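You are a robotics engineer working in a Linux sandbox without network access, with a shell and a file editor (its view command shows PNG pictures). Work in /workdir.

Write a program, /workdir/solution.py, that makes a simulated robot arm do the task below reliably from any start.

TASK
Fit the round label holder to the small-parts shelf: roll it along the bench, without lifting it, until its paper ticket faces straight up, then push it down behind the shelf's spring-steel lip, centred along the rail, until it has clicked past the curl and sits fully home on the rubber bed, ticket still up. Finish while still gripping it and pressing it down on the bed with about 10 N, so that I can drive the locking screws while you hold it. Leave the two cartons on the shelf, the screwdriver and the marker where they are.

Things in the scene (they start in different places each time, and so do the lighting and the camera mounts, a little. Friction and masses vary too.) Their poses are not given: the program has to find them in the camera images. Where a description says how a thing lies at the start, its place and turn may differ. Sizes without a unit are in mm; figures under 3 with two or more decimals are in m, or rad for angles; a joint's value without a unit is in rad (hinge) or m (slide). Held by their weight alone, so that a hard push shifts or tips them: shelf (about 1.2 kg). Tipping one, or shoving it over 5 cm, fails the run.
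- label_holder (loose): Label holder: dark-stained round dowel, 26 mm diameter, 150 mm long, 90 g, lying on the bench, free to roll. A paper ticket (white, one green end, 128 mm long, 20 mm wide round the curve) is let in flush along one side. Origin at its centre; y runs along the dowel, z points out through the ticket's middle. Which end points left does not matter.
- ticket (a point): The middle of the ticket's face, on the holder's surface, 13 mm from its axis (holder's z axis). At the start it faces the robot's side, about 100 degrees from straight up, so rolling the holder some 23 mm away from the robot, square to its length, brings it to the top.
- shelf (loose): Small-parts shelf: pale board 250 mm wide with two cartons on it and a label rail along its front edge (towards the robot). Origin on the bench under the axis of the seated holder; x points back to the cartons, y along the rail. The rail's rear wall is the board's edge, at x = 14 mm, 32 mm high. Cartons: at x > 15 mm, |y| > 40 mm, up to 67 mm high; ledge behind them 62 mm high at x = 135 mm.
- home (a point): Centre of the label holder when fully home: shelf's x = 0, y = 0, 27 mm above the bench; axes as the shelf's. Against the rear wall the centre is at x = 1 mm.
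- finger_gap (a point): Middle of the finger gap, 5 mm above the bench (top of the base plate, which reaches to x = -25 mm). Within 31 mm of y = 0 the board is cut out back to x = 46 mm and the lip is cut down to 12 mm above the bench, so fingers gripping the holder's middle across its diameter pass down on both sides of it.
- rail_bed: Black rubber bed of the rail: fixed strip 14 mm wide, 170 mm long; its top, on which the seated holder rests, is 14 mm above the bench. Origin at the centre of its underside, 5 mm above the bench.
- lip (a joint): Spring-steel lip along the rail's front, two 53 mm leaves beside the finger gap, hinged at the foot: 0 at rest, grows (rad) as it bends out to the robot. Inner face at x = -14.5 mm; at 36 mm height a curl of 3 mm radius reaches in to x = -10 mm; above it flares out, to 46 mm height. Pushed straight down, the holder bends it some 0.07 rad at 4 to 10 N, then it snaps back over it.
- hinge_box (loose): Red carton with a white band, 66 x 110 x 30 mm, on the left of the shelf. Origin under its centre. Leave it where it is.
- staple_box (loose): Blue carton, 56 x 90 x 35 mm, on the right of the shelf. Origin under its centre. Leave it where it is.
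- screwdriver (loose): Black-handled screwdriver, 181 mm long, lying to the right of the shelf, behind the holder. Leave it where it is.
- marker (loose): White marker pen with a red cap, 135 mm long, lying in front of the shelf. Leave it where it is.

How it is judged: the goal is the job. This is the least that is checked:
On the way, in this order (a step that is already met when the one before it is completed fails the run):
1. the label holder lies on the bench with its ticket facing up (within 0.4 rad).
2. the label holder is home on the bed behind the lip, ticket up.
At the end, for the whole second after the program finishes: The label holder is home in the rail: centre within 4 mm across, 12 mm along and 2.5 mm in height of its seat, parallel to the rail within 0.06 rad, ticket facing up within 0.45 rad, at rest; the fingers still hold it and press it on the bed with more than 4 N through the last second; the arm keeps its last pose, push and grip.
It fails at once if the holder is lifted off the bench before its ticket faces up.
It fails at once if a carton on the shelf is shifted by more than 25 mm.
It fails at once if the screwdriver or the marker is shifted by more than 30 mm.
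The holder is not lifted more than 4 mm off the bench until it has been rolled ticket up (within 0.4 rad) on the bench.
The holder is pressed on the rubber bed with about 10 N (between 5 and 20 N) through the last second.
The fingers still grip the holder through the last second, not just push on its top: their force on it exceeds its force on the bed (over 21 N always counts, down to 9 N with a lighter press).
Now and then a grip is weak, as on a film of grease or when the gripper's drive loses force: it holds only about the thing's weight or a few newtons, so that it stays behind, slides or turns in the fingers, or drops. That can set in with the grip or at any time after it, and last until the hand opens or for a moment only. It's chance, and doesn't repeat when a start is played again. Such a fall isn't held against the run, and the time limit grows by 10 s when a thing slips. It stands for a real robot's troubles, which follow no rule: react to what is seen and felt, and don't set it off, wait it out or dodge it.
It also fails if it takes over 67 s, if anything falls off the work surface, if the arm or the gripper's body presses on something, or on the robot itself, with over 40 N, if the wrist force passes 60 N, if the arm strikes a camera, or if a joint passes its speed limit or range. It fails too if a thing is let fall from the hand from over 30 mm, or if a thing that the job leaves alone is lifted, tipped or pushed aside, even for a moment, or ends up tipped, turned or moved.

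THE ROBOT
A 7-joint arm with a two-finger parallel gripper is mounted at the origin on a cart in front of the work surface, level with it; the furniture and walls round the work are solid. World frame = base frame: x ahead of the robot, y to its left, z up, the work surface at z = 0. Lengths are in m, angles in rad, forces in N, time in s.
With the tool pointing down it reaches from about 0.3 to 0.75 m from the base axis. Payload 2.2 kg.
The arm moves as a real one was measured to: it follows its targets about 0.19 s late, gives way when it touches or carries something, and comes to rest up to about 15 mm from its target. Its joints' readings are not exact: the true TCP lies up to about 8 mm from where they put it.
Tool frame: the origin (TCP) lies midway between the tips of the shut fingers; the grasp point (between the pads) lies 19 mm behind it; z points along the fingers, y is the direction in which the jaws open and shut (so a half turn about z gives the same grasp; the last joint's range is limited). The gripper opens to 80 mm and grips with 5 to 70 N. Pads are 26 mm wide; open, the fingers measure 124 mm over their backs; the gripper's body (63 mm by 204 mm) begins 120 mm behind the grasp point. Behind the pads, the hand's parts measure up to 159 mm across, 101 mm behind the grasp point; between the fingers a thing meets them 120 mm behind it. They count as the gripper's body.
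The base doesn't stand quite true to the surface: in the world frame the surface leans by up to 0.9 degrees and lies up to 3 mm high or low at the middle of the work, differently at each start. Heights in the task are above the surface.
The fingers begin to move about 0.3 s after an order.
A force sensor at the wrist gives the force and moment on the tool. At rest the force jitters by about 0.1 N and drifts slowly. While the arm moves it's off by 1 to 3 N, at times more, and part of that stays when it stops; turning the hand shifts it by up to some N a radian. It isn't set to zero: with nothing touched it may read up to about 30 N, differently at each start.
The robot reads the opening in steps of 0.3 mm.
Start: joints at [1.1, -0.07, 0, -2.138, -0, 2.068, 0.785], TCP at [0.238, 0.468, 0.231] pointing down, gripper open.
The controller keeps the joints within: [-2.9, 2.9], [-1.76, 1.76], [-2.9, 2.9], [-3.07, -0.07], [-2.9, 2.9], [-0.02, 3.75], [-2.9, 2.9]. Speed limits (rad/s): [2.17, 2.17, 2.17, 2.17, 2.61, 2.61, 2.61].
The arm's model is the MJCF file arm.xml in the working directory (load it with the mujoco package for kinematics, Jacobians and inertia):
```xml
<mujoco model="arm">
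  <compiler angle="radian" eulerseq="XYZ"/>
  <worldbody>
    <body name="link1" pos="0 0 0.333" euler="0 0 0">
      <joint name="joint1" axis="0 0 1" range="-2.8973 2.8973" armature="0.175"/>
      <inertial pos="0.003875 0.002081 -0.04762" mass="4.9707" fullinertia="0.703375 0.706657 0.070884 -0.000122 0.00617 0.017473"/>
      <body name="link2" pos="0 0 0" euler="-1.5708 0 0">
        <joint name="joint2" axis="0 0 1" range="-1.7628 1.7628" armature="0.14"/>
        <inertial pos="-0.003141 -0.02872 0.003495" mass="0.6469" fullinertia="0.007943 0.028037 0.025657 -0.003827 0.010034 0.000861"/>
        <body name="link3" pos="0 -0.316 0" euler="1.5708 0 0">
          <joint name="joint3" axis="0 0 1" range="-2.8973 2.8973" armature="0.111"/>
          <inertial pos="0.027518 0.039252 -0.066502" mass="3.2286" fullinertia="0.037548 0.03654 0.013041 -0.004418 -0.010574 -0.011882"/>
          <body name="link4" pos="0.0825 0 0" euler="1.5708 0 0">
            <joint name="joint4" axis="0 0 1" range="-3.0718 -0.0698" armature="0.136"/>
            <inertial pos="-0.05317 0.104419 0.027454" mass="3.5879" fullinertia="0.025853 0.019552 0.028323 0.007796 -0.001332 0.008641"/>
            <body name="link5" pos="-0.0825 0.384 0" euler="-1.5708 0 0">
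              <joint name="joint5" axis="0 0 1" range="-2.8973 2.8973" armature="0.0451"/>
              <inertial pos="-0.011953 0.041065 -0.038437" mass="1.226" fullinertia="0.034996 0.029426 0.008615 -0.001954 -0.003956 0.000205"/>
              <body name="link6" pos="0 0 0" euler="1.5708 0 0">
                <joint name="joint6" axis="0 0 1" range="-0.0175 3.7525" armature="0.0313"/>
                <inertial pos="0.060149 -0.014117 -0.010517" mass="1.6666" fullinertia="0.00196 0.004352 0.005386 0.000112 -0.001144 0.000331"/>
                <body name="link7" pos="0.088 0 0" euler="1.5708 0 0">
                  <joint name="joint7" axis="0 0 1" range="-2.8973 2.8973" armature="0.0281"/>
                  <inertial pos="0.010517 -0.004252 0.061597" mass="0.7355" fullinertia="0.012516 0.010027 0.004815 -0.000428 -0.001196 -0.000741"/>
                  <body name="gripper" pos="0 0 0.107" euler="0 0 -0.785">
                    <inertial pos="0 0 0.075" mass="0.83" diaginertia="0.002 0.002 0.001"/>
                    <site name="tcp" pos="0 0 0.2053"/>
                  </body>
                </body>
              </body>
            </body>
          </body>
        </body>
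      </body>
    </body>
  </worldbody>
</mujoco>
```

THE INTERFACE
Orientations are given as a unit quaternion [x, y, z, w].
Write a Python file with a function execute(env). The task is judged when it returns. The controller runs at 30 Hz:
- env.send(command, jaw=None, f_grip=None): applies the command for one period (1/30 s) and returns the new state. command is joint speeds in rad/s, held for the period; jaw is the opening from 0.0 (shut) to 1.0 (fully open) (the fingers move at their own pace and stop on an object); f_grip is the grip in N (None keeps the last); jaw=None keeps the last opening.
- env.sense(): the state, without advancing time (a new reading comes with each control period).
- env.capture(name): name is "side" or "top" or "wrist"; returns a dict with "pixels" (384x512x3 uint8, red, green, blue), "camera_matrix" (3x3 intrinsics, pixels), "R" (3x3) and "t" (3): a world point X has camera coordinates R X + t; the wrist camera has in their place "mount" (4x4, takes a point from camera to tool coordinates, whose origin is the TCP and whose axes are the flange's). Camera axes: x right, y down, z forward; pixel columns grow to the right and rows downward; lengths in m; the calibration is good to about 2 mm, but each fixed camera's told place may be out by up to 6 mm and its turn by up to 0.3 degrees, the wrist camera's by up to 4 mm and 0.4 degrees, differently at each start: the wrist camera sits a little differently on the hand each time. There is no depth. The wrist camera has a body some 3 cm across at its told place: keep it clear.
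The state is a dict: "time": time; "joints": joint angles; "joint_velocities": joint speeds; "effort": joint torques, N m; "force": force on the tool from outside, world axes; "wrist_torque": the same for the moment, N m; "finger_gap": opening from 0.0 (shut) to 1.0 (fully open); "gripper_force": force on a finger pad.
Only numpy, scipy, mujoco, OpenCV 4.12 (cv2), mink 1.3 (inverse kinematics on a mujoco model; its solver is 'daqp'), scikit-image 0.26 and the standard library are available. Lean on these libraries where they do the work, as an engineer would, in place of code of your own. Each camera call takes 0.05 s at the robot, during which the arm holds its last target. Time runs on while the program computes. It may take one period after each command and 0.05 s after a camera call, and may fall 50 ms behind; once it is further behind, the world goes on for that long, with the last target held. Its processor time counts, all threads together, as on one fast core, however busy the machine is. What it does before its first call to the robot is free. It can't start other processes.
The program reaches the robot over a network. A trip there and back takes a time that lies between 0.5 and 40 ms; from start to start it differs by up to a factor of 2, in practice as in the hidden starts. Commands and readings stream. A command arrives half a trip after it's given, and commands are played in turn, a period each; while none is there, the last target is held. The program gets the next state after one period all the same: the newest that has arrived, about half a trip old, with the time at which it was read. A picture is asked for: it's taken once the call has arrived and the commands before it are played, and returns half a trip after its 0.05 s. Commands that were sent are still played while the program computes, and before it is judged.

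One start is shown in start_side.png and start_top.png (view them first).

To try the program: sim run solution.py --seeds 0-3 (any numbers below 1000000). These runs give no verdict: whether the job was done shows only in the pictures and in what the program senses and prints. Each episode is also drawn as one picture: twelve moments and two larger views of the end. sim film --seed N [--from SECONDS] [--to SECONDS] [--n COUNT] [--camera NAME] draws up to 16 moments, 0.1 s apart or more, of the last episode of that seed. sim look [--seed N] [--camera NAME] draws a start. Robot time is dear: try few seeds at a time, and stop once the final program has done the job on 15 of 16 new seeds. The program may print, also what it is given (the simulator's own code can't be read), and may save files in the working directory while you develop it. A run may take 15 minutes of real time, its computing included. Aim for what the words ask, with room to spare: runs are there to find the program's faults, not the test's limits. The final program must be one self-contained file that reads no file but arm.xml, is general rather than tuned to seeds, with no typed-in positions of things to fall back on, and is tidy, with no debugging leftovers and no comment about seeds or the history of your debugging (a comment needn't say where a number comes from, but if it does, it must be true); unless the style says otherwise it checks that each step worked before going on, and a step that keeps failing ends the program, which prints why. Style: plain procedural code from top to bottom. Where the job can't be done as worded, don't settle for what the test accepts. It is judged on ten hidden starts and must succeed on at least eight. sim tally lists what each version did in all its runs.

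```bash
cd /workdir; ls -la; sim --help; cat arm.xml | head -5; nproc
```

View /workdir/start_side.png

View /workdir/start_top.png

```text
total 636
drwxr-xr-x  3 agent agent   4096 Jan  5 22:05 .
drwxr-xr-x 23 root  root    4096 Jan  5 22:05 ..
-rw-r--r--  1 agent agent   2537 Jan  1  1970 arm.xml
drwxr-xr-x  2 agent agent   4096 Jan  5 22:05 pics
-rw-r--r--  1 agent agent 373654 Jan  1  1970 start_side.png
-rw-r--r--  1 agent agent 254995 Jan  1  1970 start_top.png
usage: sim [-h] {run,look,film,tally} ...

positional arguments:
  {run,look,film,tally}

options:
  -h, --help            show this help message and exit
<mujoco model="arm">
  <compiler angle="radian" eulerseq="XYZ"/>
  <worldbody>
    <body name="link1" pos="0 0 0.333" euler="0 0 0">
      <joint name="joint1" axis="0 0 1" range="-2.8973 2.8973" armature="0.175"/>
4
```

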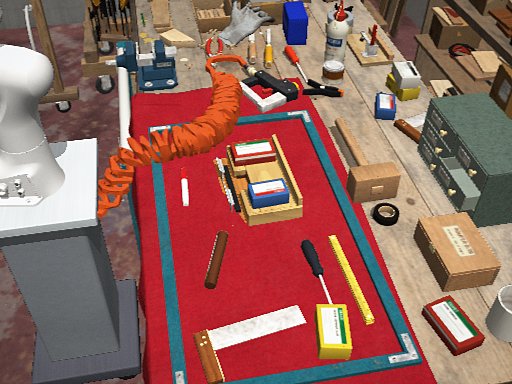

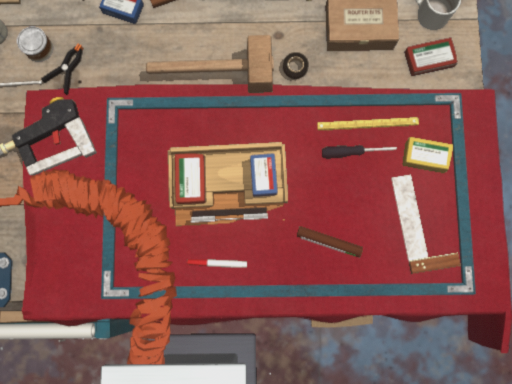

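```bash
cd /workdir; sim look --help; sim run --help; sim film --help; for s in 1 2 3; do sim look --seed $s; done; ls pics
```

```text
usage: sim look [-h] [--seed SEED] [--camera CAMERA]

options:
  -h, --help       show this help message and exit
  --seed SEED
  --camera CAMERA
usage: sim run [-h] [--seeds SEEDS] [--film] program

positional arguments:
  program

options:
  -h, --help     show this help message and exit
  --seeds SEEDS
  --film
usage: sim film [-h] [--seed SEED] [--from START] [--to STOP] [--n N]
                [--camera CAMERA]

options:
  -h, --help       show this help message and exit
  --seed SEED
  --from START
  --to STOP
  --n N
  --camera CAMERA
picture: /workdir/pics/look_1.png
picture: /workdir/pics/look_2.png
picture: /workdir/pics/look_3.png
look_1.png
look_2.png
look_3.png
```

View /workdir/pics/look_1.png

View /workdir/pics/look_2.png

View /workdir/pics/look_3.png

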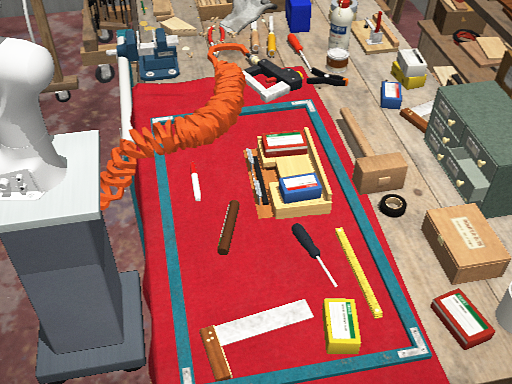

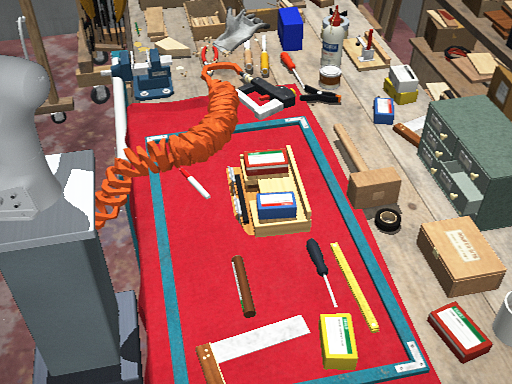

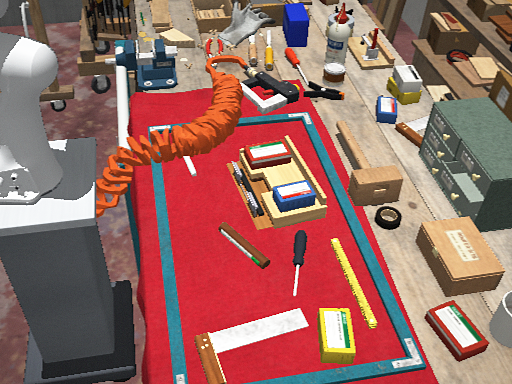

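```bash
cd /workdir; mkdir -p data; cat > probe0.py <<'E'
import numpy as np, pickle, os, glob
def execute(env):
    d={n:env.capture(n) for n in ("top","side","wrist")}
    d['s']=env.sense()
    np.set_printoptions(precision=4,suppress=True)
    for n in ("top","side","wrist"):
        print(n,{k:v for k,v in d[n].items() if k!='pixels'})
    print(d['s'])
    tag=abs(int(d['top']['t'][0]*1e6))
    print(tag, os.getcwd())
    pickle.dump(d,open(f'/workdir/data/p0_{tag}.pkl','wb'))
E
sim run probe0.py --seeds 0-1; ls data pics
```

```text
seed 0: ran (1.57 s)
  peaks (forces smoothed over 0.04 s; joint_speed as a share of its limit): {'wrist_N': 0.07, 'joint_speed': 0.0}
  printed:
    top {'camera_matrix': array([[598.6716,   0.    , 252.2503],
           [  0.    , 598.6716, 191.824 ],
           [  0.    ,   0.    ,   1.    ]]), 'R': array([[ 0.0026, -1.    , -0.0063],
           [-0.9903, -0.0017, -0.1387],
           [ 0.1387,  0.0066, -0.9903]]), 't': array([-0.164,  0.518,  1.299])}
    side {'camera_matrix': array([[561.3321,   0.    , 243.9093],
           [  0.    , 561.3321, 189.5977],
           [  0.    ,   0.    ,   1.    ]]), 'R': array([[ 0.9775, -0.2099, -0.0204],
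           [-0.1561, -0.655 , -0.7393],
           [ 0.1418,  0.7259, -0.6731]]), 't': array([-0.5233, -0.0052,  1.4119])}
    wrist {'camera_matrix': array([[429.0538,   0.    , 254.9208],
           [  0.    , 429.0538, 188.1846],
           [  0.    ,   0.    ,   1.    ]]), 'mount': array([[-0.0001, -0.9738, -0.2276,  0.0669],
           [ 1.    ,  0.0001, -0.0009,  0.0221],
           [ 0.0009, -0.2276,  0.9738, -0.1858],
           [ 0.    ,  0.    ,  0.    ,  1.    ]])}
    {'time': 0.25, 'joints': array([ 1.0999, -0.0711,  0.    , -2.1372, -0.    ,  2.068 ,  0.785 ]), 'joint_velocities': array([ 0.    ,  0.0003,  0.0006, -0.0003,  0.    , -0.0014,  0.0004]), 'effort': array([ -0.0903, -27.6046,  -0.1871,  22.3957,   0.5683,   2.3365,
            -0.0723]), 'force': array([  7.156 ,  13.8787, -23.5266]), 'wrist_torque': array([ 0.3093, -0.4192, -0.1584]), 'gripper_force': 0.0, 'finger_gap': 1.000695652173913}
    164028 /workdir
seed 1: ran (1.57 s)
  peaks (forces smoothed over 0.04 s; joint_speed as a share of its limit): {'wrist_N': 0.05, 'joint_speed': 0.0}
  printed:
    top {'camera_matrix': array([[598.6716,   0.    , 252.2503],
           [  0.    , 598.6716, 191.824 ],
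           [  0.    ,   0.    ,   1.    ]]), 'R': array([[-0.0191, -0.9998,  0.0055],
           [-0.9946,  0.0185, -0.1023],
           [ 0.1022, -0.0075, -0.9947]]), 't': array([-0.1707,  0.4891,  1.3078])}
    side {'camera_matrix': array([[561.3321,   0.    , 243.9093],
           [  0.    , 561.3321, 189.5977],
           [  0.    ,   0.    ,   1.    ]]), 'R': array([[ 0.9819, -0.1885, -0.0205],
           [-0.1471, -0.6885, -0.7102],
           [ 0.1198,  0.7003, -0.7037]]), 't': array([-0.5258, -0.0374,  1.4272])}
    wrist {'camera_matrix': array([[429.0538,   0.    , 254.9208],
           [  0.    , 429.0538, 188.1846],
           [  0.    ,   0.    ,   1.    ]]), 'mount': array([[-0.0001, -0.9738, -0.2276,  0.0669],
           [ 1.    ,  0.0001, -0.0009,  0.0221],
           [ 0.0009, -0.2276,  0.9738, -0.1858],
           [ 0.    ,  0.    ,  0.    ,  1.    ]])}
    {'time': 0.25, 'joints': array([ 1.0999, -0.0711,  0.    , -2.1372, -0.    ,  2.068 ,  0.785 ]), 'joint_velocities': array([ 0.0001,  0.0001, -0.0004, -0.0002, -0.0004, -0.0003, -0.0004]), 'effort': array([ -0.3204, -27.2344,  -0.4006,  22.5057,   0.5767,   2.3476,
            -0.0747]), 'force': array([  2.0827, -13.2659,  -6.2731]), 'wrist_torque': array([-0.1497,  0.059 , -0.1831]), 'gripper_force': 0.0, 'finger_gap': 1.000695652173913}
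    170663 /workdir
2 run
data:
p0_164028.pkl
p0_170663.pkl

pics:
look_1.png
look_2.png
look_3.png
```

```bash
cd /workdir; cat > v0.py <<'E'
import pickle,numpy as np,cv2,mujoco
np.set_printoptions(precision=4,suppress=True)
d=pickle.load(open('data/p0_164028.pkl','rb'))
for n in('top','side'): print(n,-d[n]['R'].T@d[n]['t'])
def ray(c,u,v):
    r=c['R'].T@np.linalg.solve(c['camera_matrix'],[u,v,1]);return -c['R'].T@c['t'],r/np.linalg.norm(r)
def tri(a,b):
    A=0;B=0
    for o,r in (ray(d['top'],*a),ray(d['side'],*b)):
        P=np.eye(3)-np.outer(r,r);A=A+P;B=B+P@o
    return np.linalg.solve(A,B)
def pl(u,v,z=0):
    o,r=ray(d['top'],u,v);return o+r*(z-o[2])/r[2]
print('hose',tri((30,188),(226,78)),tri((148,250),(195,138)),tri((150,300),(150,150)),tri((148,350),(118,170)))
print(pl(330,242,.013),pl(229,212,.02),pl(105,100),pl(470,295))
m=mujoco.MjModel.from_xml_path('arm.xml');dd=mujoco.MjData(m);dd.qpos[:]=d['s']['joints'];mujoco.mj_forward(m,dd);print(dd.site_xpos,dd.site_xmat.reshape(3,3))
a=cv2.resize(d['top']['pixels'][120:290,150:406],None,fx=4,fy=4,interpolation=cv2.INTER_CUBIC)
b=cv2.resize(d['wrist']['pixels'],None,fx=2,fy=2,interpolation=cv2.INTER_CUBIC)
cv2.imwrite('v.png',np.vstack([a,b])[...,::-1])
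E
python v0.py; ls pics
```

View /workdir/v.png

```text
top [ 0.3333 -0.1717  1.3573]
side [ 0.3105 -1.138   0.9358]
hose [0.5387 0.3318 0.04  ] [0.4027 0.0659 0.033 ] [0.2871 0.0619 0.0183] [ 0.1832  0.0734 -0.0403]
[ 0.4084 -0.3371  0.013 ] [ 0.4747 -0.1107  0.02  ] [0.7401 0.183  0.    ] [ 0.2919 -0.6489  0.    ]
[[0.2384 0.4683 0.232 ]] [[ 0.4537  0.8911  0.0009]
 [ 0.8911 -0.4537  0.0017]
 [ 0.0019 -0.     -1.    ]]
look_1.png
look_2.png
look_3.png
```

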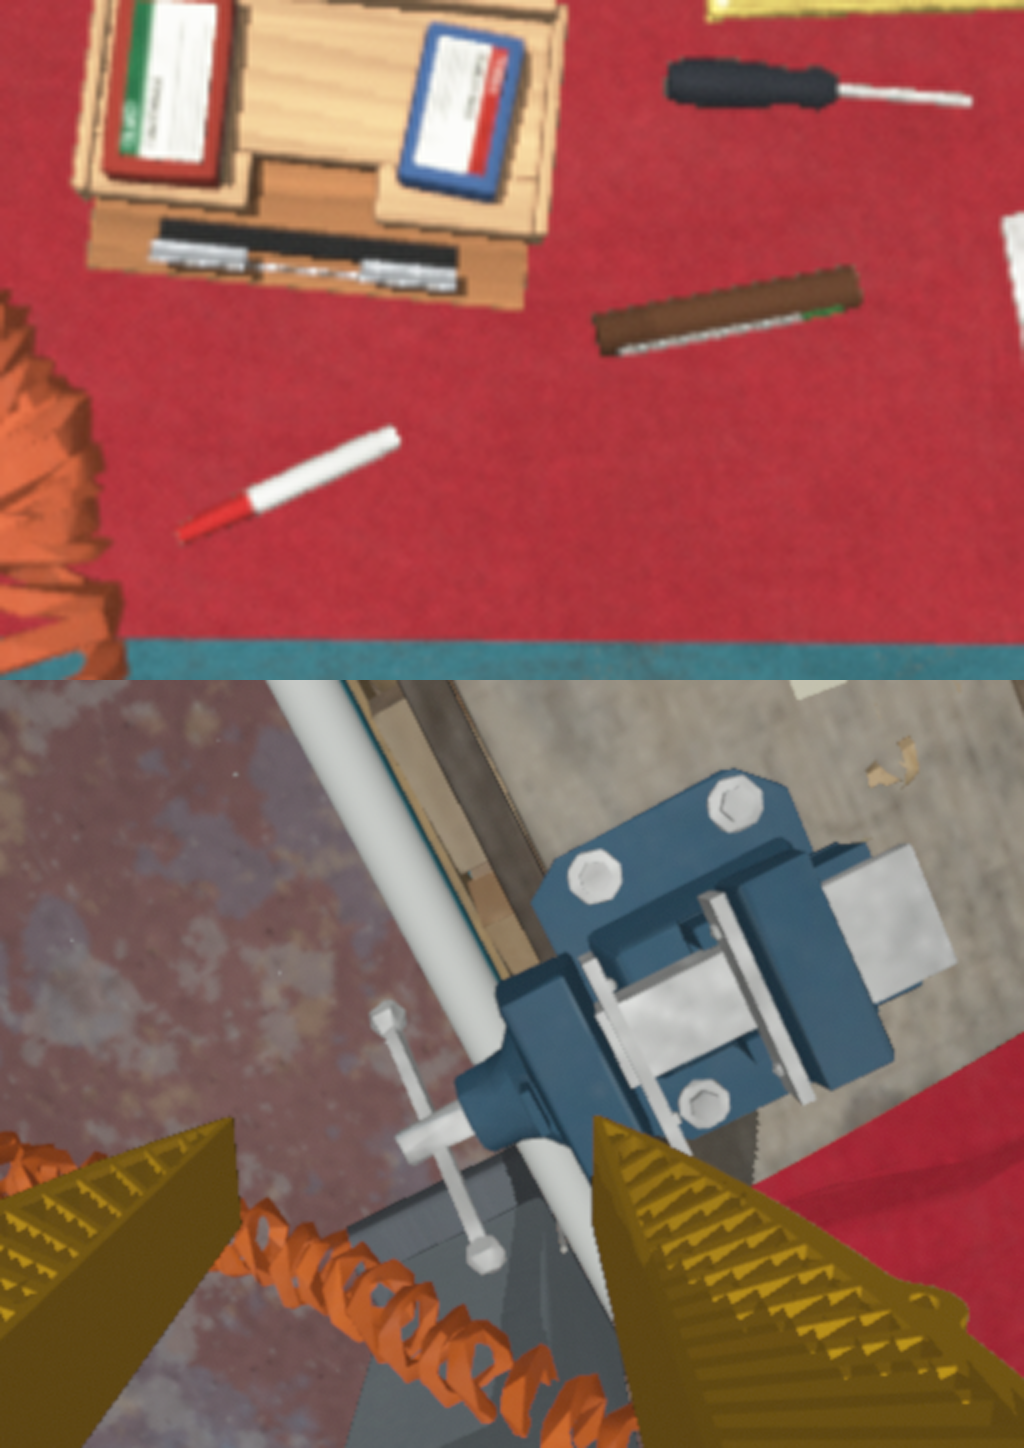

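```bash
cd /workdir; cat >> v0.py <<'E'
print('holder',pl(150+728/4,120+310/4,.013),pl(150+598/4,120+335/4,.013),pl(150+858/4,120+285/4,.013))
print('bed',pl(150+162/4,120+228/4,.014),pl(150+458/4,120+255/4,.014))
E
python v0.py | tail -2
cat > probe1.py <<'E'
import numpy as np, pickle, mujoco
from scipy.spatial.transform import Rotation as Rot
m=mujoco.MjModel.from_xml_path('arm.xml');d=mujoco.MjData(m)
DT=1/30
def fk(q):
    d.qpos[:]=q;mujoco.mj_kinematics(m,d);mujoco.mj_comPos(m,d)
    J=np.zeros((6,7));mujoco.mj_jacSite(m,d,J[:3],J[3:],0)
    return d.site_xpos[0].copy(),d.site_xmat[0].reshape(3,3).copy(),J
def down(y): return np.array([[np.cos(y),np.sin(y),0],[np.sin(y),-np.cos(y),0],[0,0,-1]])
def ik(q,p,R):
    q=q.copy()
    for i in range(3):
        a,b,J=fk(q);e=np.r_[p-a,Rot.from_matrix(R@b.T).as_rotvec()]
        P=np.linalg.pinv(J);n=np.zeros(7);n[2]=-0.1*q[2]
        q+=P@e+n-P@J@n
    return q
def execute(env):
    s=env.sense();S={'q':s['joints'].copy()};p,R,_=fk(S['q']);S['x']=np.r_[p,np.arctan2(R[1,0],R[0,0])]
    log=[];pics=[]
    def step(x,jaw=None):
        q=ik(S['q'],x[:3],down(x[3]));s=env.send((q-S['q'])/DT,jaw);S['q']=q;S['x']=x;log.append((x,q,s))
    def move(x,T,jaw=None):
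        a=S['x'];n=int(T*30)
        for i in range(1,n+1):
            u=i/n;step(a+(np.array(x)-a)*u**3*(10-15*u+6*u*u),jaw)
    def snap():
        move(S['x'],1.0);c=env.capture('wrist');c['s']=env.sense();pics.append(c);print(S['x'],fk(c['s']['joints'])[0]-S['x'][:3])
    move([.47,-.11,.2,1.5],3);snap()
    move([.47,-.11,.075,1.5],1.5,.33);snap()
    move([.44,-.11,.075,1.5],1);snap()
    move([.44,-.11,.15,1.5],1)
    move([.44,-.34,.15,.19],2,1.);snap()
    move([.44,-.34,.05,.19],1.5);snap()
    move([.46,-.34,.05,.19],2,0.);snap()
    move([.44,-.34,.05,.19],2,.7);snap()
    move([.44,-.34,.05,.19+1.57],2);snap()
    pickle.dump((log,pics,env.capture('side'),env.capture('top')),open('data/p1.pkl','wb'))
E
```

```text
holder [ 0.5089 -0.3432  0.013 ] [ 0.4945 -0.2696  0.013 ] [ 0.5233 -0.417   0.013 ]
bed [ 0.5552 -0.0222  0.014 ] [ 0.54   -0.1905  0.014 ]
```

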